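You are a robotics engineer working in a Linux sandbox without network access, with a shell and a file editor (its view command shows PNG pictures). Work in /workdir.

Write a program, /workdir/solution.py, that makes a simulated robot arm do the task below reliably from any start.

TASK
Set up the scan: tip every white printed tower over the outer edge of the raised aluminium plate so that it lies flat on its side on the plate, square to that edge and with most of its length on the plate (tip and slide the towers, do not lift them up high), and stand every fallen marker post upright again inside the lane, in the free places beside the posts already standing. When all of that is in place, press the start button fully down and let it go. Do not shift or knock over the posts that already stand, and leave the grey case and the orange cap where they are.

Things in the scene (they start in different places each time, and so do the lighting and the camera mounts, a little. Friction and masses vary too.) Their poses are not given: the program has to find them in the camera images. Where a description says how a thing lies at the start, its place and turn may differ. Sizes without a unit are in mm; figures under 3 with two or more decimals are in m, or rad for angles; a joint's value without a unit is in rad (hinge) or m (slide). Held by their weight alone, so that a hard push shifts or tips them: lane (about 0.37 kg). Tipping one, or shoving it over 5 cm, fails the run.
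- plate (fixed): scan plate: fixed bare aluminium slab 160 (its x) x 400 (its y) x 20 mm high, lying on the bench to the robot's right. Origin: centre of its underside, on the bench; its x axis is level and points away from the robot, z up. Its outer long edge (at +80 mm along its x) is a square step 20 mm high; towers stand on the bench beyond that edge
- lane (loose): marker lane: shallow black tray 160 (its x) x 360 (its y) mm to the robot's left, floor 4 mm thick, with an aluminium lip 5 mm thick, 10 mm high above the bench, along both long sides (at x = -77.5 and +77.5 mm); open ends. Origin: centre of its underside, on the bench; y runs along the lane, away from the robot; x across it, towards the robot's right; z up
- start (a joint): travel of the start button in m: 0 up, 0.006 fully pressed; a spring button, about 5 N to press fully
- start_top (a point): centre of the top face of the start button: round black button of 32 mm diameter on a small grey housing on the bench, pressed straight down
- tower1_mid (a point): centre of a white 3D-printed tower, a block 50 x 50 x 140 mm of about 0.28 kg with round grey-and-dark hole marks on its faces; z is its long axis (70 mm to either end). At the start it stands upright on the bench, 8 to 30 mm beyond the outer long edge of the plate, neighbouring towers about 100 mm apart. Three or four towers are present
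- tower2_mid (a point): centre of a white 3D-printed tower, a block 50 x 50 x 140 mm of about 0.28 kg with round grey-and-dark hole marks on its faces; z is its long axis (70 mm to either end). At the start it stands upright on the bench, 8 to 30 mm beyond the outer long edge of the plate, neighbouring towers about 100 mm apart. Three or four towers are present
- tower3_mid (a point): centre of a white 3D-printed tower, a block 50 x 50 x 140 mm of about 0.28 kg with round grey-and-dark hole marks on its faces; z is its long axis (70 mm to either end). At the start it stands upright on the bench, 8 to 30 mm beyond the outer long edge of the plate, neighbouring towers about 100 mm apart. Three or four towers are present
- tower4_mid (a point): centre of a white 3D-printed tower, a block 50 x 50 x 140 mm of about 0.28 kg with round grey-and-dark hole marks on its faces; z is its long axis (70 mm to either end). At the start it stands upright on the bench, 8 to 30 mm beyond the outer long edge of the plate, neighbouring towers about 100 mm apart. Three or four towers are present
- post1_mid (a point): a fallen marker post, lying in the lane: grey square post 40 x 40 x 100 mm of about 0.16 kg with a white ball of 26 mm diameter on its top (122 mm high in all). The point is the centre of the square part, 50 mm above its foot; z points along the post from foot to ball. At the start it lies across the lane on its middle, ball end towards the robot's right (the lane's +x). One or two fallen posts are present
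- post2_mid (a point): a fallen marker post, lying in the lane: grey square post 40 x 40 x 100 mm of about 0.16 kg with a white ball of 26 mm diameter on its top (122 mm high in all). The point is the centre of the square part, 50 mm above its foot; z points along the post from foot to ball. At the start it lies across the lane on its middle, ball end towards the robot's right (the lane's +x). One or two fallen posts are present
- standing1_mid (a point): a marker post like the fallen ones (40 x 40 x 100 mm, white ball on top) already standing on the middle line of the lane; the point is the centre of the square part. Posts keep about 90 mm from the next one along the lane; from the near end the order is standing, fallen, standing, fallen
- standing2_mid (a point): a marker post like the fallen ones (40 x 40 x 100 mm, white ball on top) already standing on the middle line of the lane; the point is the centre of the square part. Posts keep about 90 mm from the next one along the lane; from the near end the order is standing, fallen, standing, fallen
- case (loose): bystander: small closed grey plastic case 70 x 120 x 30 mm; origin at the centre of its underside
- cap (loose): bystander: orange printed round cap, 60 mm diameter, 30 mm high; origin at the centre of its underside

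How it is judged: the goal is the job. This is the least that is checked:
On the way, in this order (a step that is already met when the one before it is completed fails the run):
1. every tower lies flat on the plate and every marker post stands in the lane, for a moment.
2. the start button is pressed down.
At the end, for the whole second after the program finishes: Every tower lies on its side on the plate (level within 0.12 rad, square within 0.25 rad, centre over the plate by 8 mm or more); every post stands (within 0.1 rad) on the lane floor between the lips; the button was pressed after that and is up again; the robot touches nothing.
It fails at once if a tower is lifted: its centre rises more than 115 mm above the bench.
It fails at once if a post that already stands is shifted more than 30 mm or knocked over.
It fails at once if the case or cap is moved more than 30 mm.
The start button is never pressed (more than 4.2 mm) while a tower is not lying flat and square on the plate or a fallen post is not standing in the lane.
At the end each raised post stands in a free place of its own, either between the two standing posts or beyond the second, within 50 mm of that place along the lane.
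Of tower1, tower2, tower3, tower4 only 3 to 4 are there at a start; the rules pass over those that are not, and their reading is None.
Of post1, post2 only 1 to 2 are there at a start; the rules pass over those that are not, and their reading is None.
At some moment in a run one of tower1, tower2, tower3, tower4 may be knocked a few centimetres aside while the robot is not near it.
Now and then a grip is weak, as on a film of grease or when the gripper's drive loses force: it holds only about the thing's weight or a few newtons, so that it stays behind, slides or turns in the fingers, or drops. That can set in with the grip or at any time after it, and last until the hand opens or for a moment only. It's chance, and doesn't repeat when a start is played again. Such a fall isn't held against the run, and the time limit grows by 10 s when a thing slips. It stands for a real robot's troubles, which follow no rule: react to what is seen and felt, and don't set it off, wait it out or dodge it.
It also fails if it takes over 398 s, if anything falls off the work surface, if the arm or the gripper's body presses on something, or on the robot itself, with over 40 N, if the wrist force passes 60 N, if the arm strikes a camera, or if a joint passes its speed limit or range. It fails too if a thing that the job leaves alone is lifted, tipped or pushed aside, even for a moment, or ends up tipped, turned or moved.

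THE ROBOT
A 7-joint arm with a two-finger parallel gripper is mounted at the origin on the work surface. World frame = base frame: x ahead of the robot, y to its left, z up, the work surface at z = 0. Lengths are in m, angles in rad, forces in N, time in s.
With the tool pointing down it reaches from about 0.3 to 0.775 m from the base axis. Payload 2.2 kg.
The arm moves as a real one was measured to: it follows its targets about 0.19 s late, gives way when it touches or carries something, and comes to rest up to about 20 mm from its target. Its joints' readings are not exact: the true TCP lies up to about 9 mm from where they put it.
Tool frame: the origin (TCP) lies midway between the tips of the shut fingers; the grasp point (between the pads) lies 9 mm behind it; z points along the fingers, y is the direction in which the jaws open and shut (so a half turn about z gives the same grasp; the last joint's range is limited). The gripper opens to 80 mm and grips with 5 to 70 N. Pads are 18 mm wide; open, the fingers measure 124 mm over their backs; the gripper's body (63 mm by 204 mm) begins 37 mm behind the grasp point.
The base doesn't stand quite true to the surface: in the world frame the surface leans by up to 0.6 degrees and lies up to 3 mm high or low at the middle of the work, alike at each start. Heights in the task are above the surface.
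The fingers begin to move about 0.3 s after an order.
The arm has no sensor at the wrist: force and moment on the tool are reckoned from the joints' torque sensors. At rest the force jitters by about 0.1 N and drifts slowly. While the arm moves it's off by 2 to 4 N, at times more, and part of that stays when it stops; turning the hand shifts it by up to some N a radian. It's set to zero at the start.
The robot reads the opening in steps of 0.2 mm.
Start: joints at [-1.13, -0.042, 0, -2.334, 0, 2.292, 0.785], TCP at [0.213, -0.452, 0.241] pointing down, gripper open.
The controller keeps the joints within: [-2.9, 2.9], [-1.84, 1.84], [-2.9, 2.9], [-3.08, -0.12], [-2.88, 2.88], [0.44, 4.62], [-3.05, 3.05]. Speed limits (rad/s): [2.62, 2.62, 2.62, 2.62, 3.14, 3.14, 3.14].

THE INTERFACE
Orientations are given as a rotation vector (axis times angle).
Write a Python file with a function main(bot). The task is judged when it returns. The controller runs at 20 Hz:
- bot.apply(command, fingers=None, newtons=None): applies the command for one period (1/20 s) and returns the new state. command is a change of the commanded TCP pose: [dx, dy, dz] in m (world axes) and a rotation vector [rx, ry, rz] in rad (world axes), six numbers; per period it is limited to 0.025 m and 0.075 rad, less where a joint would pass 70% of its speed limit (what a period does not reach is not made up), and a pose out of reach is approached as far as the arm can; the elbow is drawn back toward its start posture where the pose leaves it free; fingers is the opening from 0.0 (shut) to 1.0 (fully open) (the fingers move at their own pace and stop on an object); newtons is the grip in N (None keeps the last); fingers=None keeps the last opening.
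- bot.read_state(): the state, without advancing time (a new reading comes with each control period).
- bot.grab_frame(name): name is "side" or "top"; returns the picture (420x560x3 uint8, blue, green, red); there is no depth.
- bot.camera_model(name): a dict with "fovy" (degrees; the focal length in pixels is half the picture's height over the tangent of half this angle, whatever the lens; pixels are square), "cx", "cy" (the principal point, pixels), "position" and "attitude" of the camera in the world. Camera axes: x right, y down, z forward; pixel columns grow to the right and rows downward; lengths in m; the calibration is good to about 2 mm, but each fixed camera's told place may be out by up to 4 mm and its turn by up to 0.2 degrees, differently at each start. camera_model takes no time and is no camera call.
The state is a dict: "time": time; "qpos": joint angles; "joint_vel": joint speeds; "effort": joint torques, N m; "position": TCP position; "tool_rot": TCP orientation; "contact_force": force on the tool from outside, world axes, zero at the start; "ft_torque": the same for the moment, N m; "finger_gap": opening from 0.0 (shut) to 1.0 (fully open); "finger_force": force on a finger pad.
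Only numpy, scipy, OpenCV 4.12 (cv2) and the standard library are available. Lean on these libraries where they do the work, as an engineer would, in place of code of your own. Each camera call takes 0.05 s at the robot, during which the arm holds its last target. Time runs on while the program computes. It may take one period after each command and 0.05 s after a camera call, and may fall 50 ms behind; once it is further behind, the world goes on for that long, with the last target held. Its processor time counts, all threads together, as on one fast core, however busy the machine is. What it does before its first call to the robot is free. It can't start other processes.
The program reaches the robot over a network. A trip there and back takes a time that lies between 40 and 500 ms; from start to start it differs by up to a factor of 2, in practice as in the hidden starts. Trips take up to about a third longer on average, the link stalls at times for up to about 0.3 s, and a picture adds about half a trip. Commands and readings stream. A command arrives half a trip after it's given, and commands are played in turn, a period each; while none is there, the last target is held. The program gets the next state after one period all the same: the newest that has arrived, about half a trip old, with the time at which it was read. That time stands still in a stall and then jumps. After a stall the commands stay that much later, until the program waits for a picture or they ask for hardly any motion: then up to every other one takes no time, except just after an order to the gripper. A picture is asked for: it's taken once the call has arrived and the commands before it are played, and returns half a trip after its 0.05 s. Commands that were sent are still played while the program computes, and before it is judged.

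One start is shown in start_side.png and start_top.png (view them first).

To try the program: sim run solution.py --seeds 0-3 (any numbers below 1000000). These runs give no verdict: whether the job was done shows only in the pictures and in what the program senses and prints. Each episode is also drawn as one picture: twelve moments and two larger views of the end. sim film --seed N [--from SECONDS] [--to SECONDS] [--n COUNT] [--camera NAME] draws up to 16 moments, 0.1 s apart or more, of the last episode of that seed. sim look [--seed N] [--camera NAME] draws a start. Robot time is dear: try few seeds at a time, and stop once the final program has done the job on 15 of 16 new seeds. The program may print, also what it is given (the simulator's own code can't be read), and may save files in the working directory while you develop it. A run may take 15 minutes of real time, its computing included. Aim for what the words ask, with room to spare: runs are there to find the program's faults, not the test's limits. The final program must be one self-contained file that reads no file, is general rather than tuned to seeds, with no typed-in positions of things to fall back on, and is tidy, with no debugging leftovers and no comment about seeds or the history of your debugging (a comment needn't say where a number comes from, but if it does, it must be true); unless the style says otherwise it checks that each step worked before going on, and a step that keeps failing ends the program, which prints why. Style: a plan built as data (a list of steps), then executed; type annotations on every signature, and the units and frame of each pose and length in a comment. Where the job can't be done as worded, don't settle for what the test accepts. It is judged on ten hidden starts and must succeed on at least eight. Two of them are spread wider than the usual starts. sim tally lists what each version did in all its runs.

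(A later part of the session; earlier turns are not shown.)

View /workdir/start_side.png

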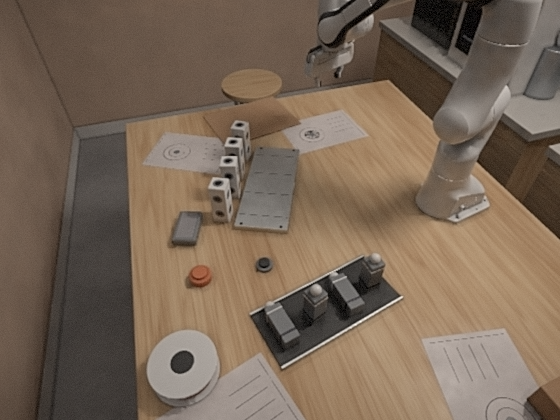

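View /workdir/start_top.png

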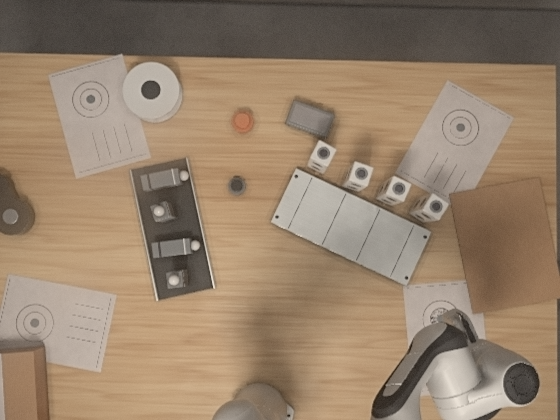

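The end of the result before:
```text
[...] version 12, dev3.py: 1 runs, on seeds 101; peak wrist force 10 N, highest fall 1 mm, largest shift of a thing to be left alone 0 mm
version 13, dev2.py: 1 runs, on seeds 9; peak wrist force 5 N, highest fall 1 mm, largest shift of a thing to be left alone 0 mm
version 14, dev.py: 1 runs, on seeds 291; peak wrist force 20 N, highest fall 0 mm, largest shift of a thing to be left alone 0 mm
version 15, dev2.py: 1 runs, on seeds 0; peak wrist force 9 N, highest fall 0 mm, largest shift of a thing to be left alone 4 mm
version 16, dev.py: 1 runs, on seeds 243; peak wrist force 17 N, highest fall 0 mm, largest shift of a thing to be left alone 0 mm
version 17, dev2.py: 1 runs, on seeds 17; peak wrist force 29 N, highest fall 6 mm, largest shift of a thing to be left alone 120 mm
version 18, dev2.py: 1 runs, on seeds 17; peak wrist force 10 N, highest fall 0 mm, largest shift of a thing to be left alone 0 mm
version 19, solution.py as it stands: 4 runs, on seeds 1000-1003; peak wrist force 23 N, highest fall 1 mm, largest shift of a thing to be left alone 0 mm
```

```bash
cd /workdir && sim run solution.py --seeds 1004-1007; sim tally | tail -1
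```

```text
seed 1004: ran (250.87 s, 14.0 s of it while the program computed)
  peaks (forces smoothed over 0.04 s; joint_speed as a share of its limit): {'wrist_N': 18.98, 'joint_speed': 0.44}
  printed:
      1.6 s: calibrate at the lane
     28.8 s: raise the post of place 1
     62.6 s: raise the post of place 2
    101.2 s: calibrate at the plate
    125.5 s: lay tower 1
    151.6 s: lay tower 2
    176.7 s: lay tower 3
    200.7 s: lay tower 4
    224.8 s: press the start button
    247.7 s: done: lying tower at 13, 152; lying tower at 12, 50; lying tower at 14, -53; lying tower at 12, -150; standing post at -12, 144; standing post at 6, -36
seed 1005: ran (215.24 s, 14.91 s of it while the program computed)
  peaks (forces smoothed over 0.04 s; joint_speed as a share of its limit): {'wrist_N': 17.6, 'joint_speed': 0.44}
  printed:
      1.6 s: calibrate at the lane
     28.6 s: raise the post of place 1
     58.1 s: raise the post of place 1
     93.5 s: calibrate at the plate
    114.5 s: lay tower 1
    140.9 s: lay tower 2
    164.2 s: lay tower 3
    189.4 s: press the start button
    211.9 s: done: lying tower at 10, -51; lying tower at 14, 150; lying tower at 12, 49; standing post at -10, -45
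seed 1006: ran (236.61 s, 15.75 s of it while the program computed)
  peaks (forces smoothed over 0.04 s; joint_speed as a share of its limit): {'wrist_N': 16.24, 'joint_speed': 0.44}
  printed:
      1.6 s: calibrate at the lane
     29.0 s: raise the post of place 1
     62.8 s: raise the post of place 2
     96.1 s: calibrate at the plate
    116.5 s: lay tower 1
    142.0 s: lay tower 2
    164.8 s: lay tower 3
    187.8 s: lay tower 4
    211.0 s: press the start button
    233.4 s: done: lying tower at 13, -51; lying tower at 15, -150; lying tower at 15, 49; lying tower at 15, 150; standing post at -6, -38; standing post at -10, 137
seed 1007: ran (210.75 s, 13.03 s of it while the program computed)
  peaks (forces smoothed over 0.04 s; joint_speed as a share of its limit): {'wrist_N': 16.01, 'joint_speed': 0.44}
  printed:
      1.6 s: calibrate at the lane
     29.5 s: raise the post of place 2
     64.3 s: calibrate at the plate
     85.5 s: lay tower 1
    112.1 s: lay tower 2
    137.4 s: lay tower 3
    161.9 s: lay tower 4
    185.1 s: press the start button
    207.7 s: done: lying tower at 14, 151; lying tower at 15, 51; lying tower at 14, -150; lying tower at 18, -49; standing post at -7, 134
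seed 1004 drawn, picture: /workdir/pics/film_65_1004.png
seed 1005 drawn, picture: /workdir/pics/film_65_1005.png
seed 1006 drawn, picture: /workdir/pics/film_65_1006.png
seed 1007 drawn, picture: /workdir/pics/film_65_1007.png
4 run
version 19, solution.py as it stands: 8 runs, on seeds 1000-1007; peak wrist force 23 N, highest fall 1 mm, largest shift of a thing to be left alone 0 mm
```

View /workdir/pics/film_65_1004.png

View /workdir/pics/film_65_1005.png

View /workdir/pics/film_65_1006.png

View /workdir/pics/film_65_1007.png

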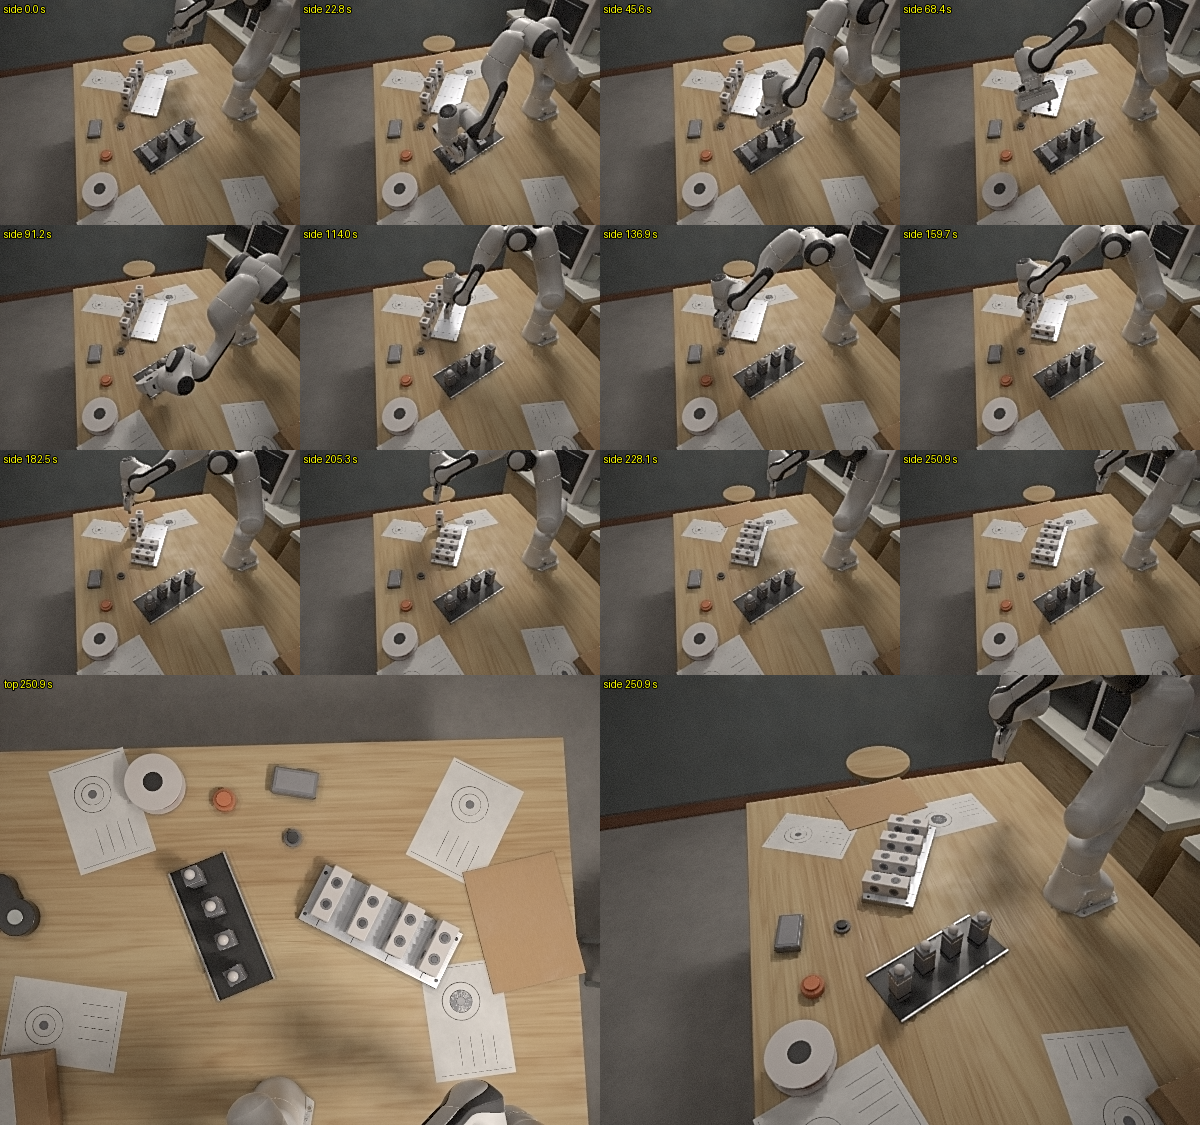

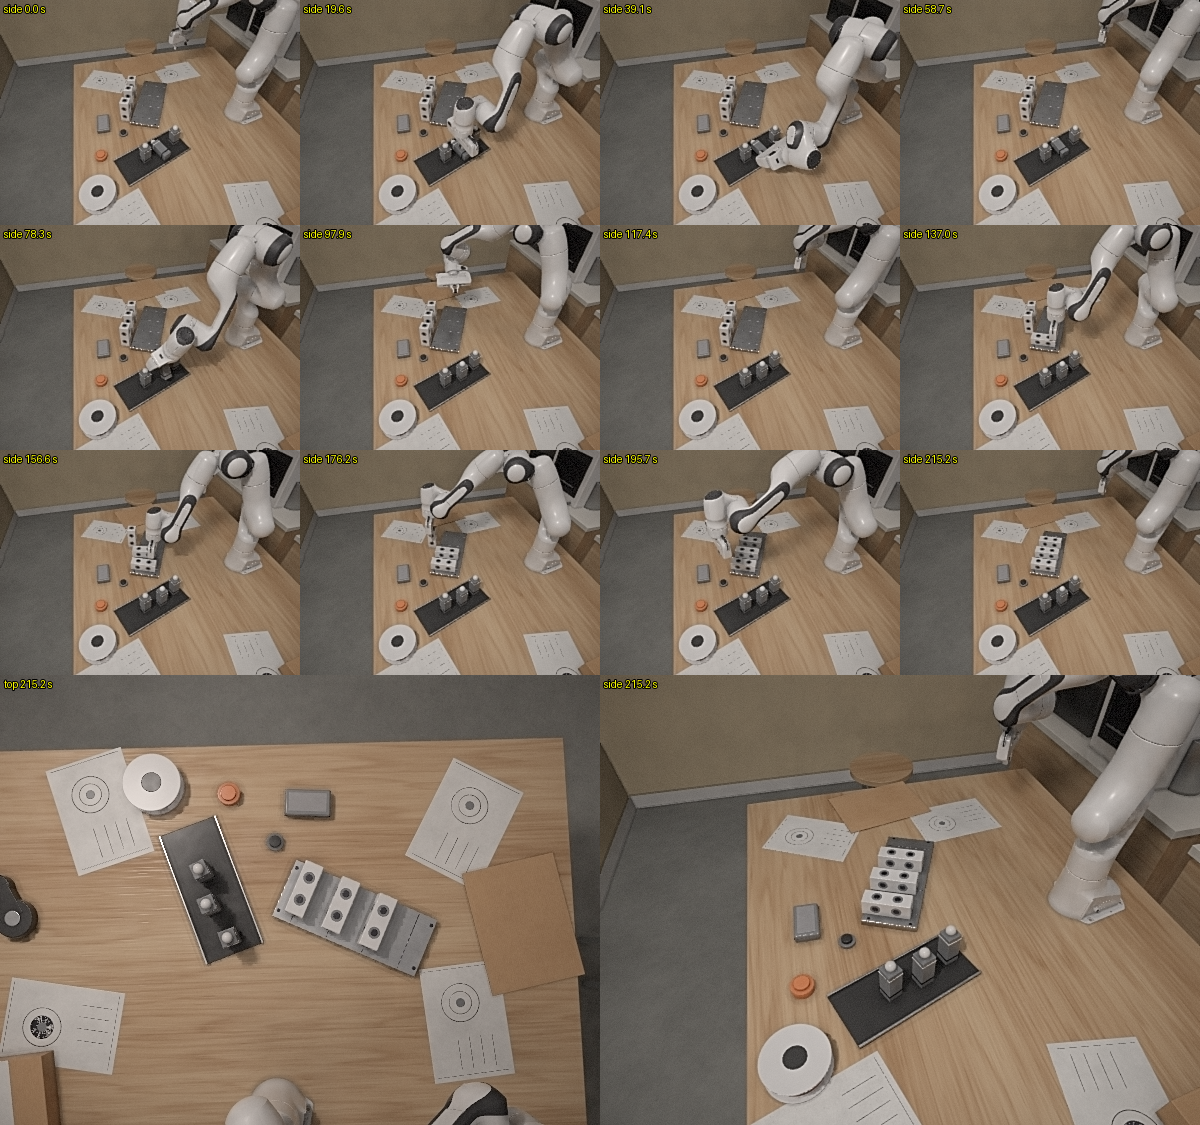

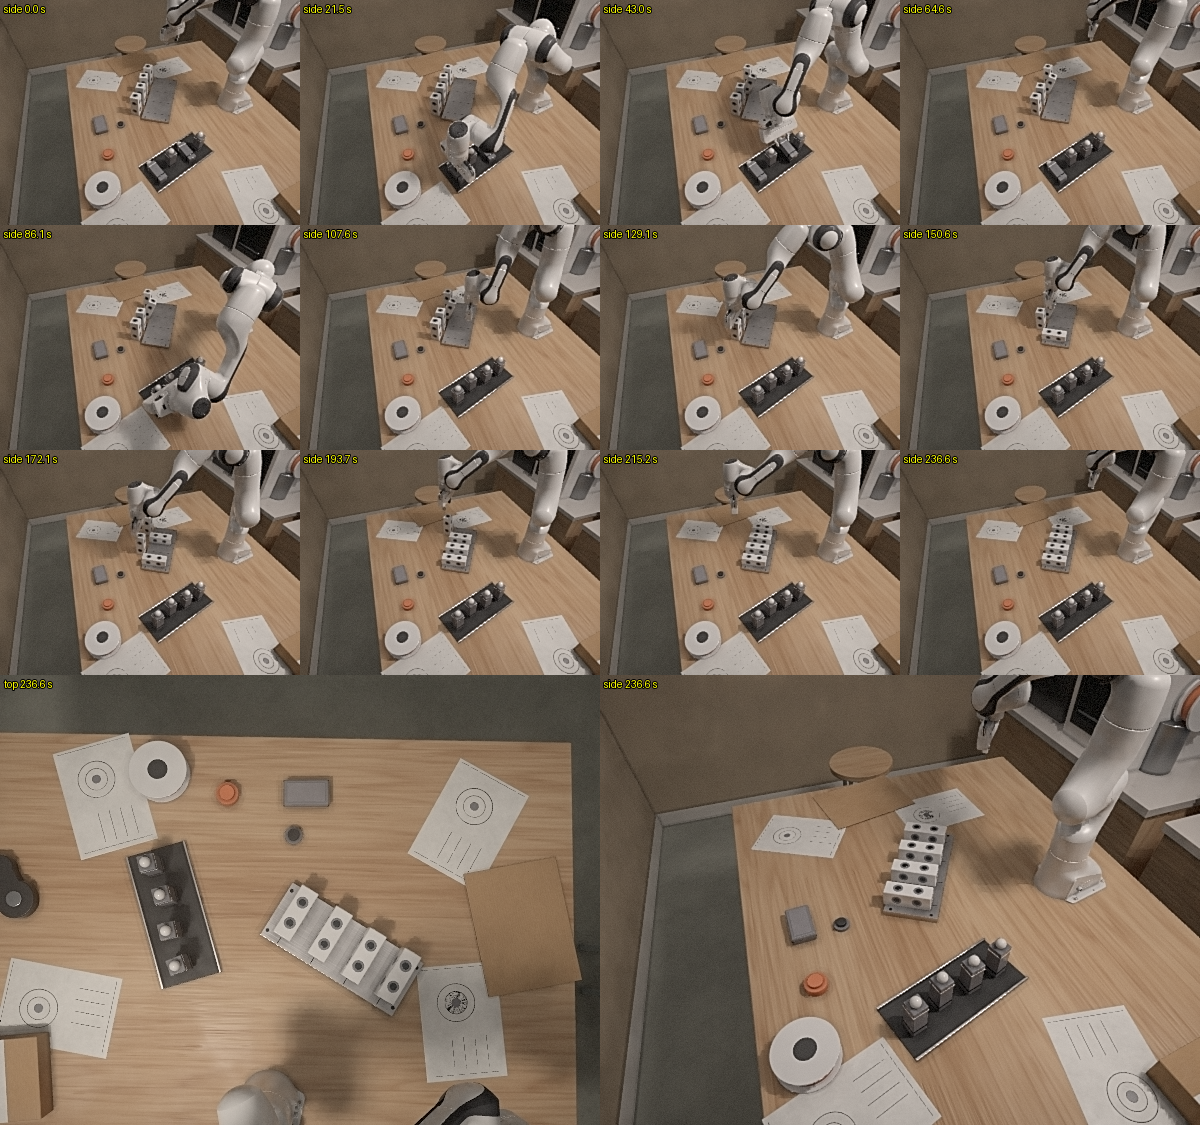

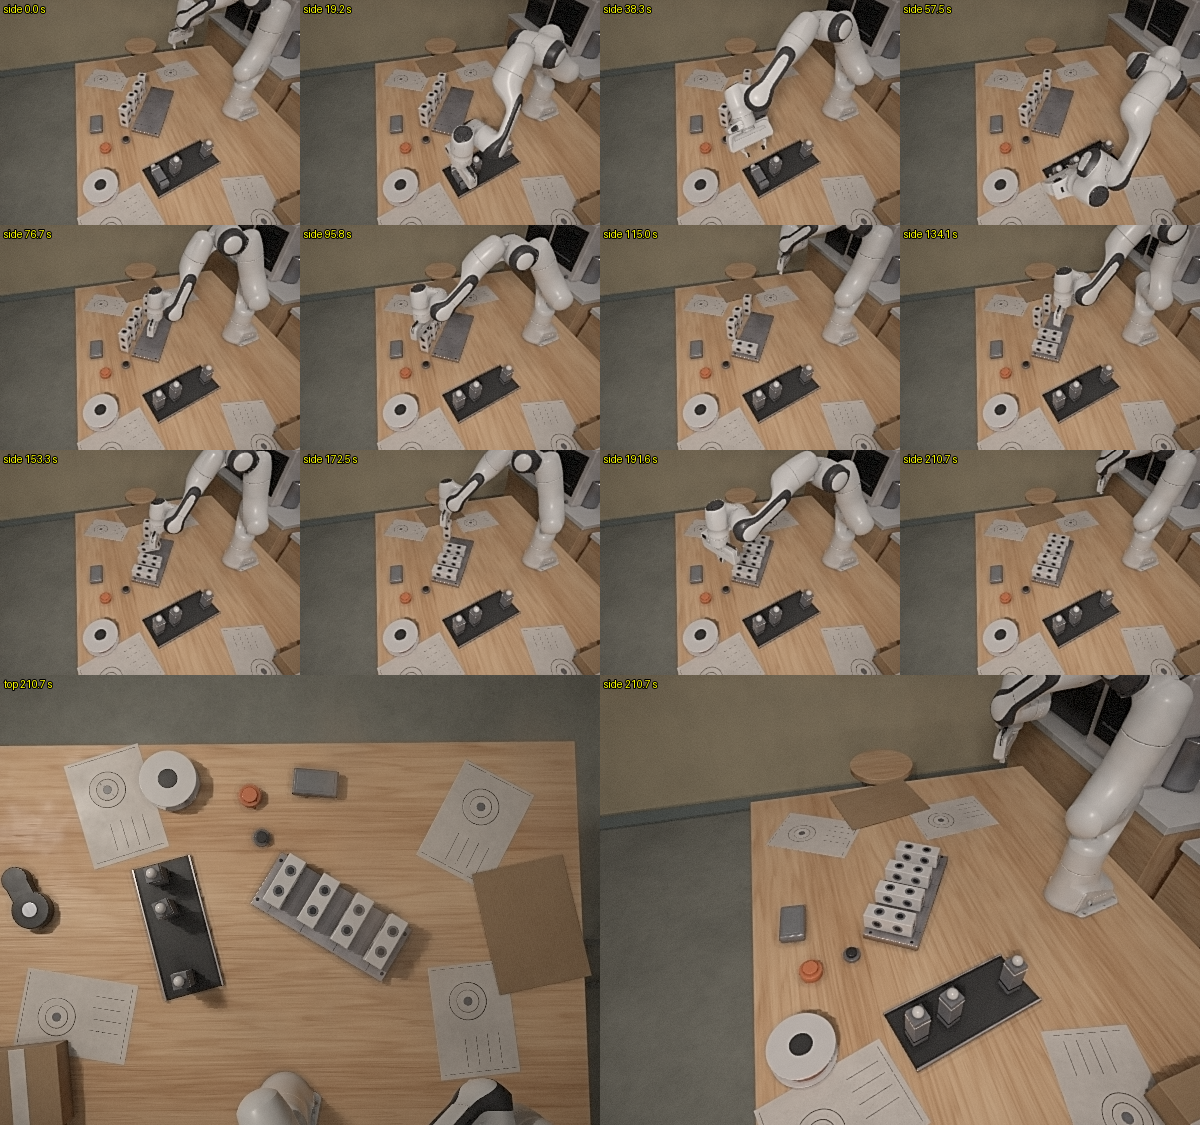

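```bash
cd /workdir && sim film --seed 1005 --from 34 --to 56 --n 8 --camera top; sim film --seed 1004 --from 43 --to 59 --n 12 --camera side
```

```bash
cd /workdir && sim run solution.py --seeds 1008-1011; sim tally | tail -1
```

```text
picture: /workdir/pics/part_1_1005.png
picture: /workdir/pics/part_2_1004.png
```

```text
seed 1008: ran (201.17 s, 14.3 s of it while the program computed)
  peaks (forces smoothed over 0.04 s; joint_speed as a share of its limit): {'wrist_N': 15.99, 'joint_speed': 0.44}
  printed:
      1.6 s: calibrate at the lane
     27.9 s: raise the post of place 2
     61.3 s: calibrate at the plate
     82.2 s: lay tower 1
    105.8 s: lay tower 2
    128.9 s: lay tower 2
    151.9 s: lay tower 3
    174.8 s: press the start button
    197.9 s: done: lying tower at 14, 50; lying tower at 14, -50; lying tower at 12, -151; standing post at -9, 131
seed 1009: ran (216.33 s, 10.44 s of it while the program computed)
  peaks (forces smoothed over 0.04 s; joint_speed as a share of its limit): {'wrist_N': 19.55, 'joint_speed': 0.44}
  printed:
      1.6 s: calibrate at the lane
     29.6 s: raise the post of place 1
     65.4 s: raise the post of place 2
     99.2 s: calibrate at the plate
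    119.2 s: lay tower 1
    143.8 s: lay tower 2
    166.9 s: lay tower 3
    191.1 s: press the start button
    213.5 s: done: lying tower at 13, -51; lying tower at 13, 48; lying tower at 12, -149; standing post at -9, 136; standing post at -6, -43
seed 1010: ran (205.9 s, 11.44 s of it while the program computed)
  peaks (forces smoothed over 0.04 s; joint_speed as a share of its limit): {'wrist_N': 16.84, 'joint_speed': 0.44}
  printed:
      1.6 s: calibrate at the lane
     27.2 s: raise the post of place 1
     58.7 s: raise the post of place 2
     91.0 s: calibrate at the plate
    111.0 s: lay tower 2
    135.1 s: lay tower 3
    158.0 s: lay tower 4
    180.1 s: press the start button
    203.0 s: done: lying tower at 55, 151; lying tower at 15, -52; lying tower at 15, 49; lying tower at 12, -153; standing post at -9, -43; standing post at -7, 138
seed 1011: ran (173.57 s, 11.52 s of it while the program computed)
  peaks (forces smoothed over 0.04 s; joint_speed as a share of its limit): {'wrist_N': 15.84, 'joint_speed': 0.44}
  printed:
      1.6 s: calibrate at the lane
     29.0 s: raise the post of place 2
     63.5 s: calibrate at the plate
     83.5 s: lay tower 1
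    106.2 s: lay tower 2
    128.1 s: lay tower 3
    149.0 s: press the start button
    170.5 s: done: lying tower at 13, 149; lying tower at 13, 50; lying tower at 12, -150; standing post at -12, 125
seed 1008 drawn, picture: /workdir/pics/film_69_1008.png
seed 1009 drawn, picture: /workdir/pics/film_69_1009.png
seed 1010 drawn, picture: /workdir/pics/film_69_1010.png
seed 1011 drawn, picture: /workdir/pics/film_69_1011.png
4 run
version 19, solution.py as it stands: 12 runs, on seeds 1000-1011; peak wrist force 23 N, highest fall 5 mm, largest shift of a thing to be left alone 0 mm
```

View /workdir/pics/part_1_1005.png

View /workdir/pics/part_2_1004.png

```bash
cd /workdir && python3 -c "
import cv2,numpy as np
ims=[cv2.imread(f'pics/film_69_{s}.png') for s in range(1008,1012)]
rows=[]
for s,i in zip(range(1008,1012),ims):
    r=np.hstack([cv2.resize(i[:225,:300],(450,338)),cv2.resize(i[675:],(900,338))]); cv2.putText(r,str(s),(200,25),0,.8,(0,255,255),2); rows.append(r)
cv2.imwrite('pics/ends_a.png',np.vstack(rows))"
```

View /workdir/pics/ends_a.png

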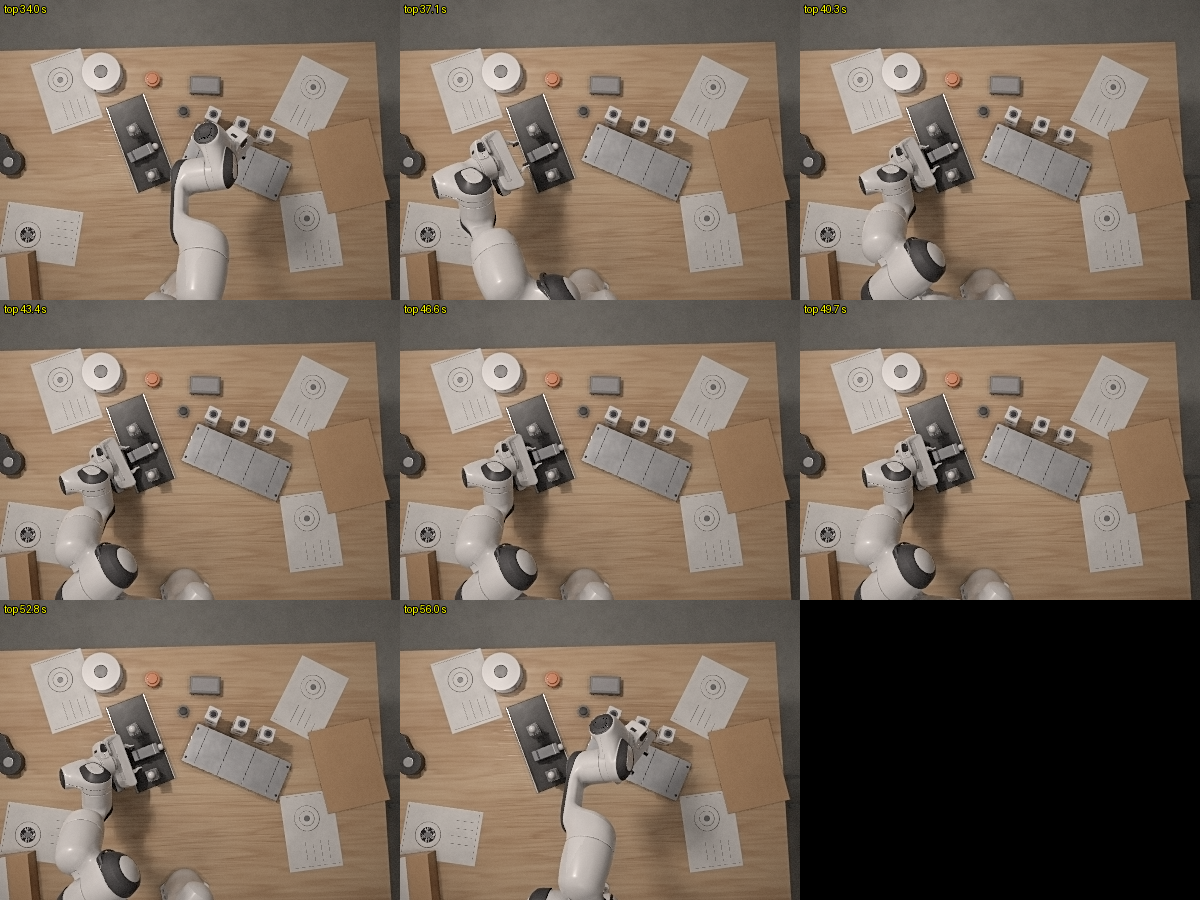

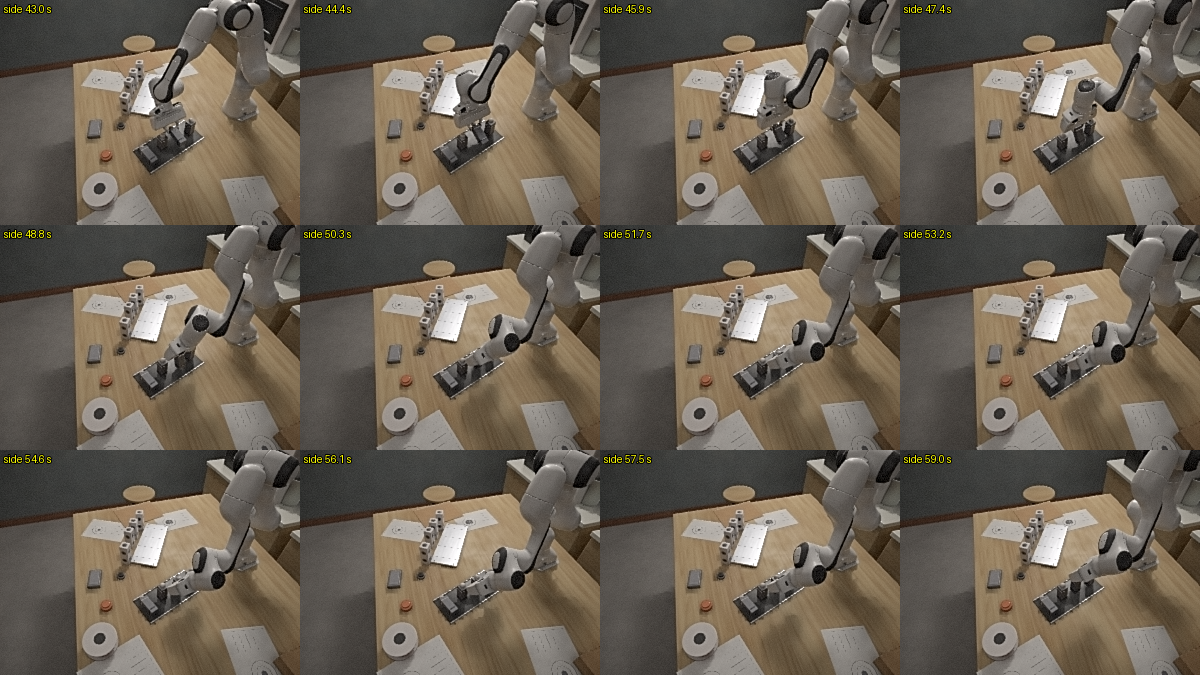

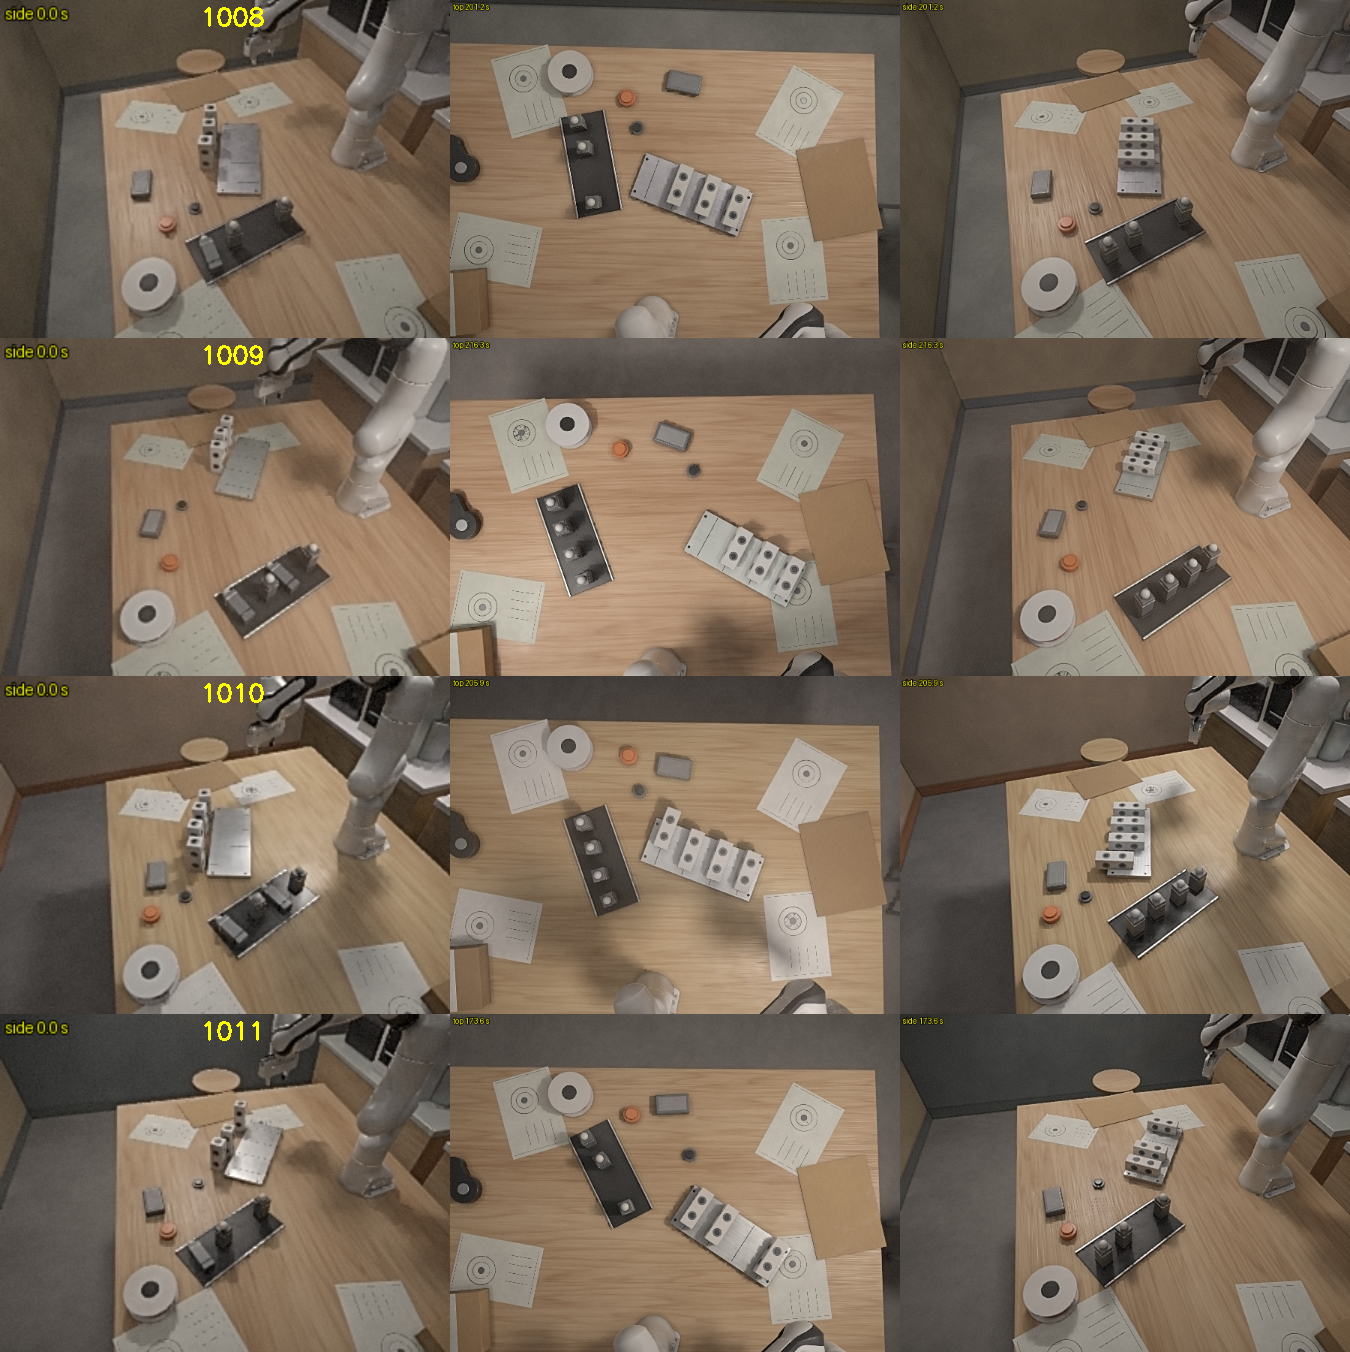

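```bash
cd /workdir && sim run solution.py --seeds 1012-1015; sim tally | tail -1; python3 -c "
import cv2,numpy as np,glob
rows=[]
for s in range(1012,1016):
    i=cv2.imread(glob.glob(f'pics/film_*_{s}.png')[0])
    r=np.hstack([cv2.resize(i[:225,:300],(450,338)),cv2.resize(i[675:],(900,338))]); cv2.putText(r,str(s),(200,25),0,.8,(0,255,255),2); rows.append(r)
cv2.imwrite('pics/ends_b.png',np.vstack(rows))"
```

```text
seed 1012: ran (189.88 s, 13.42 s of it while the program computed)
  peaks (forces smoothed over 0.04 s; joint_speed as a share of its limit): {'wrist_N': 16.95, 'joint_speed': 0.44}
  printed:
      1.6 s: calibrate at the lane
     29.5 s: raise the post of place 2
     66.0 s: calibrate at the plate
     88.0 s: lay tower 1
    114.7 s: lay tower 2
    139.7 s: lay tower 3
    164.5 s: press the start button
    186.7 s: done: lying tower at 14, 149; lying tower at 14, 49; lying tower at 14, -53; standing post at -7, 128
seed 1013: ran (194.88 s, 10.83 s of it while the program computed)
  peaks (forces smoothed over 0.04 s; joint_speed as a share of its limit): {'wrist_N': 16.64, 'joint_speed': 0.44}
  printed:
      1.6 s: calibrate at the lane
     26.5 s: raise the post of place 2
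     59.5 s: calibrate at the plate
     80.3 s: lay tower 1
    103.5 s: lay tower 2
    125.9 s: lay tower 3
    148.8 s: lay tower 4
    170.3 s: press the start button
    191.9 s: done: lying tower at 12, 152; lying tower at 11, 52; lying tower at 10, -148; lying tower at 11, -48; standing post at -9, 136
seed 1014: ran (259.84 s, 19.34 s of it while the program computed)
  peaks (forces smoothed over 0.04 s; joint_speed as a share of its limit): {'wrist_N': 15.74, 'joint_speed': 0.44}
  printed:
      1.6 s: calibrate at the lane
     29.0 s: raise the post of place 1
     63.6 s: raise the post of place 2
     98.1 s: calibrate at the plate
    119.0 s: lay tower 1
    141.8 s: lay tower 2
    165.3 s: lay tower 3
    188.7 s: lay tower 3
    212.2 s: lay tower 4
    235.1 s: press the start button
    257.0 s: done: lying tower at 12, -52; lying tower at 13, 49; lying tower at 13, -152; lying tower at 13, 148; standing post at -10, -37; standing post at -11, 137
seed 1015: ran (282.85 s, 16.55 s of it while the program computed)
  peaks (forces smoothed over 0.04 s; joint_speed as a share of its limit): {'wrist_N': 17.13, 'joint_speed': 0.44}
  printed:
      1.6 s: calibrate at the lane
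     28.5 s: raise the post of place 1
     57.9 s: raise the post of place 1
     93.6 s: calibrate at the plate
    114.3 s: lay tower 1
    137.6 s: lay tower 2
    163.0 s: lay tower 2
    186.8 s: lay tower 3
    212.9 s: lay tower 3
    234.8 s: lay tower 4
    258.7 s: press the start button
    279.8 s: done: lying tower at 12, -52; lying tower at 13, 51; lying tower at 11, -150; lying tower at 12, 151; standing post at -4, -38
seed 1012 drawn, picture: /workdir/pics/film_73_1012.png
seed 1013 drawn, picture: /workdir/pics/film_73_1013.png
seed 1014 drawn, picture: /workdir/pics/film_73_1014.png
seed 1015 drawn, picture: /workdir/pics/film_73_1015.png
4 run
version 19, solution.py as it stands: 16 runs, on seeds 1000-1015; peak wrist force 23 N, highest fall 5 mm, largest shift of a thing to be left alone 0 mm
```

View /workdir/pics/ends_b.png

```bash
cd /workdir && sim film --seed 1015 --from 36 --to 211 --n 16 --camera top; sim film --seed 1014 --from 165 --to 190 --n 8 --camera top; sim film --seed 1008 --from 105 --to 130 --n 8 --camera top
```

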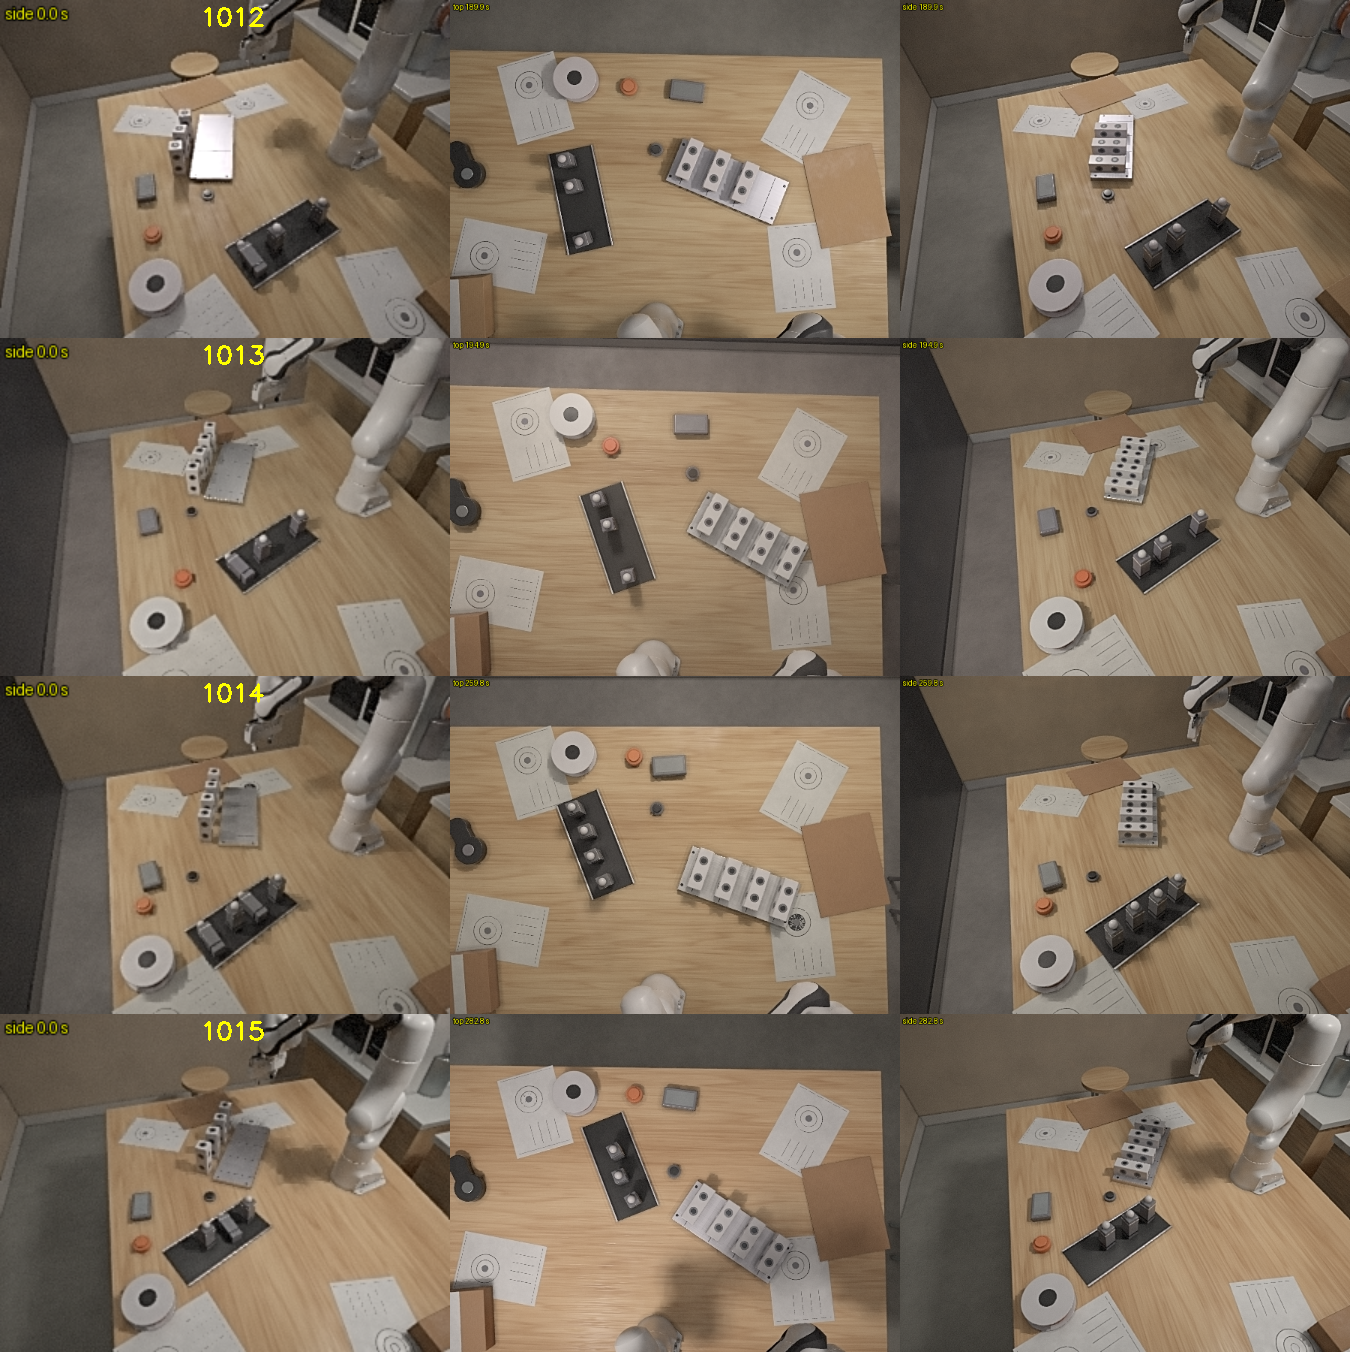

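```text
picture: /workdir/pics/part_3_1015.png
picture: /workdir/pics/part_4_1014.png
picture: /workdir/pics/part_5_1008.png
```

View /workdir/pics/part_3_1015.png

View /workdir/pics/part_4_1014.png

View /workdir/pics/part_5_1008.png

```bash
cd /workdir && python3 - <<'E'
import ast,re
src=open('solution.py').read(); t=ast.parse(src)
for n in ast.walk(t):
    if isinstance(n,ast.FunctionDef):
        if n.returns is None or any(a.annotation is None and a.arg!='self' for a in n.args.args): print('unannotated',n.name)
names=[n.name for n in ast.walk(t) if isinstance(n,(ast.FunctionDef,ast.ClassDef))]+re.findall(r'\b[A-Z][A-Z_]{2,}\b',src)
print('used once:',[n for n in set(names) if len(re.findall(r'\b'+n+r'\b',src))<2])
print('longest line',max(map(len,src.splitlines())),'lines',len(src.splitlines()))
print(re.findall(r'(?i)seed|debug|todo|pickle|open\(',src))
E
sim tally | tail -2
```

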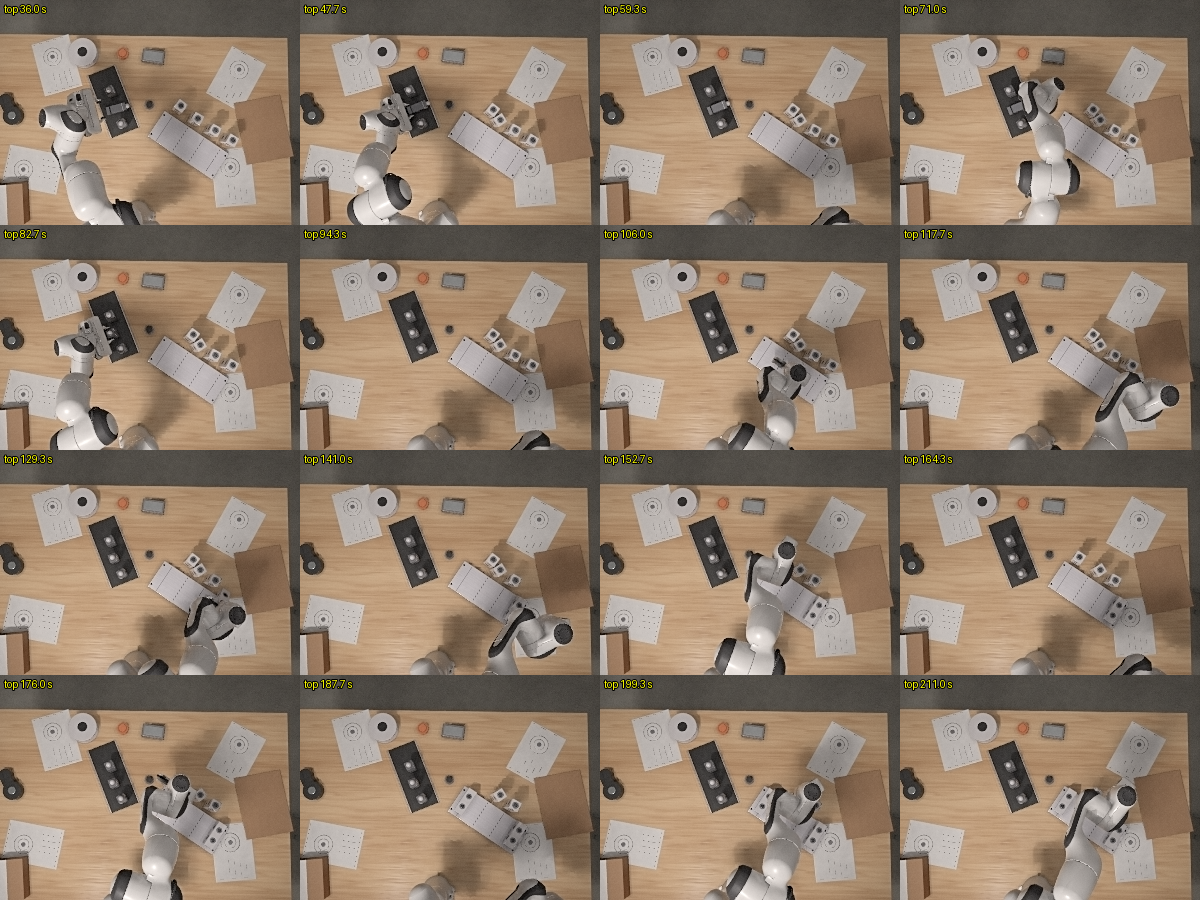

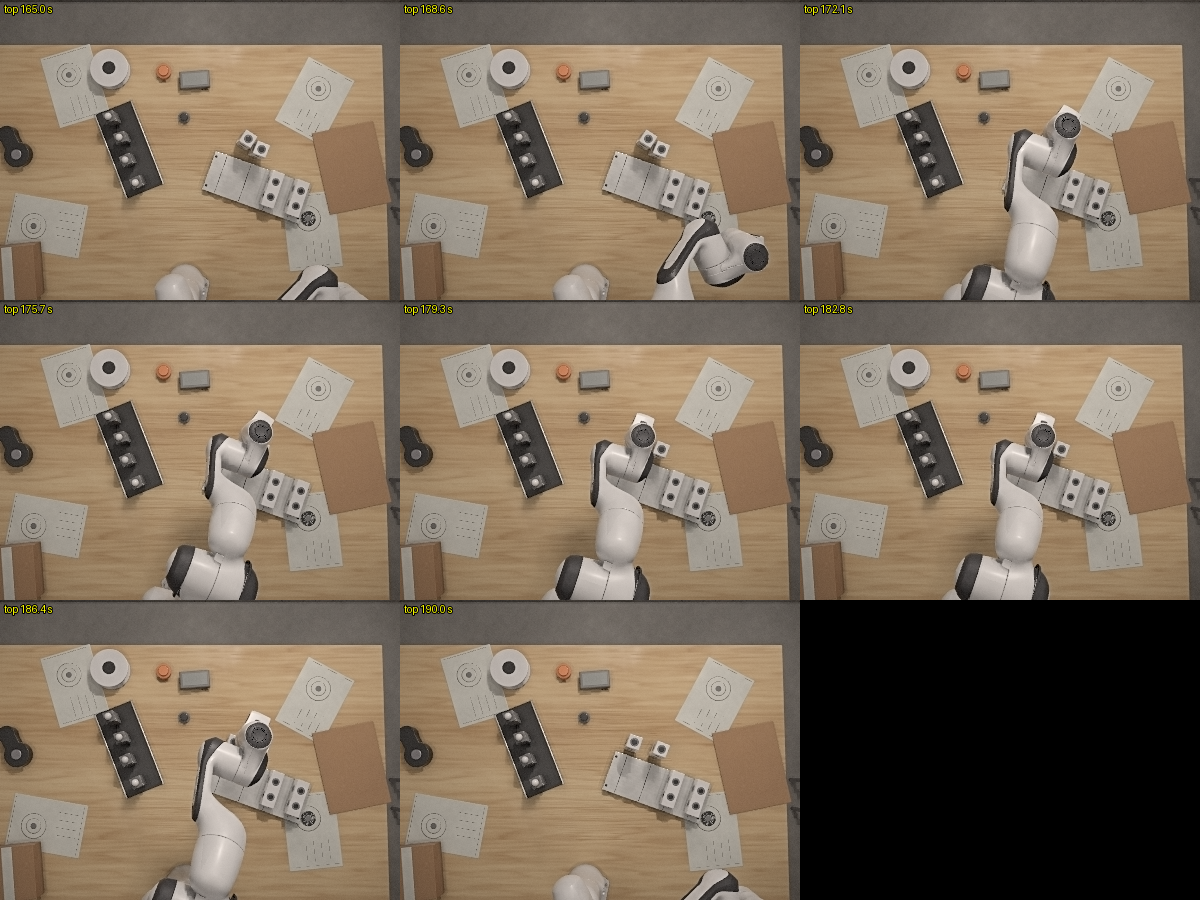

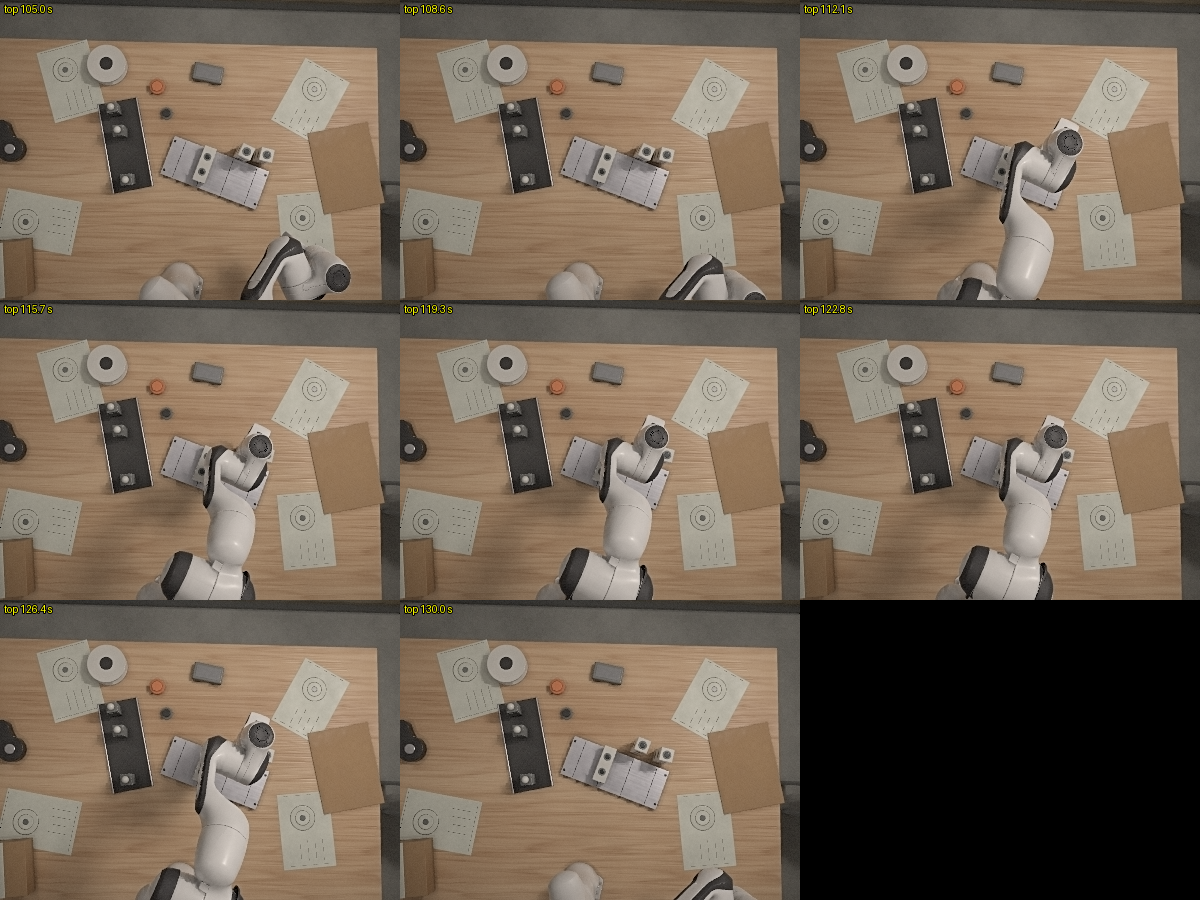

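```text
used once: ['INTER_LINEAR', 'main']
longest line 100 lines 1314
[]
version 18, dev2.py: 1 runs, on seeds 17; peak wrist force 10 N, highest fall 0 mm, largest shift of a thing to be left alone 0 mm
version 19, solution.py as it stands: 16 runs, on seeds 1000-1015; peak wrist force 23 N, highest fall 5 mm, largest shift of a thing to be left alone 0 mm
```

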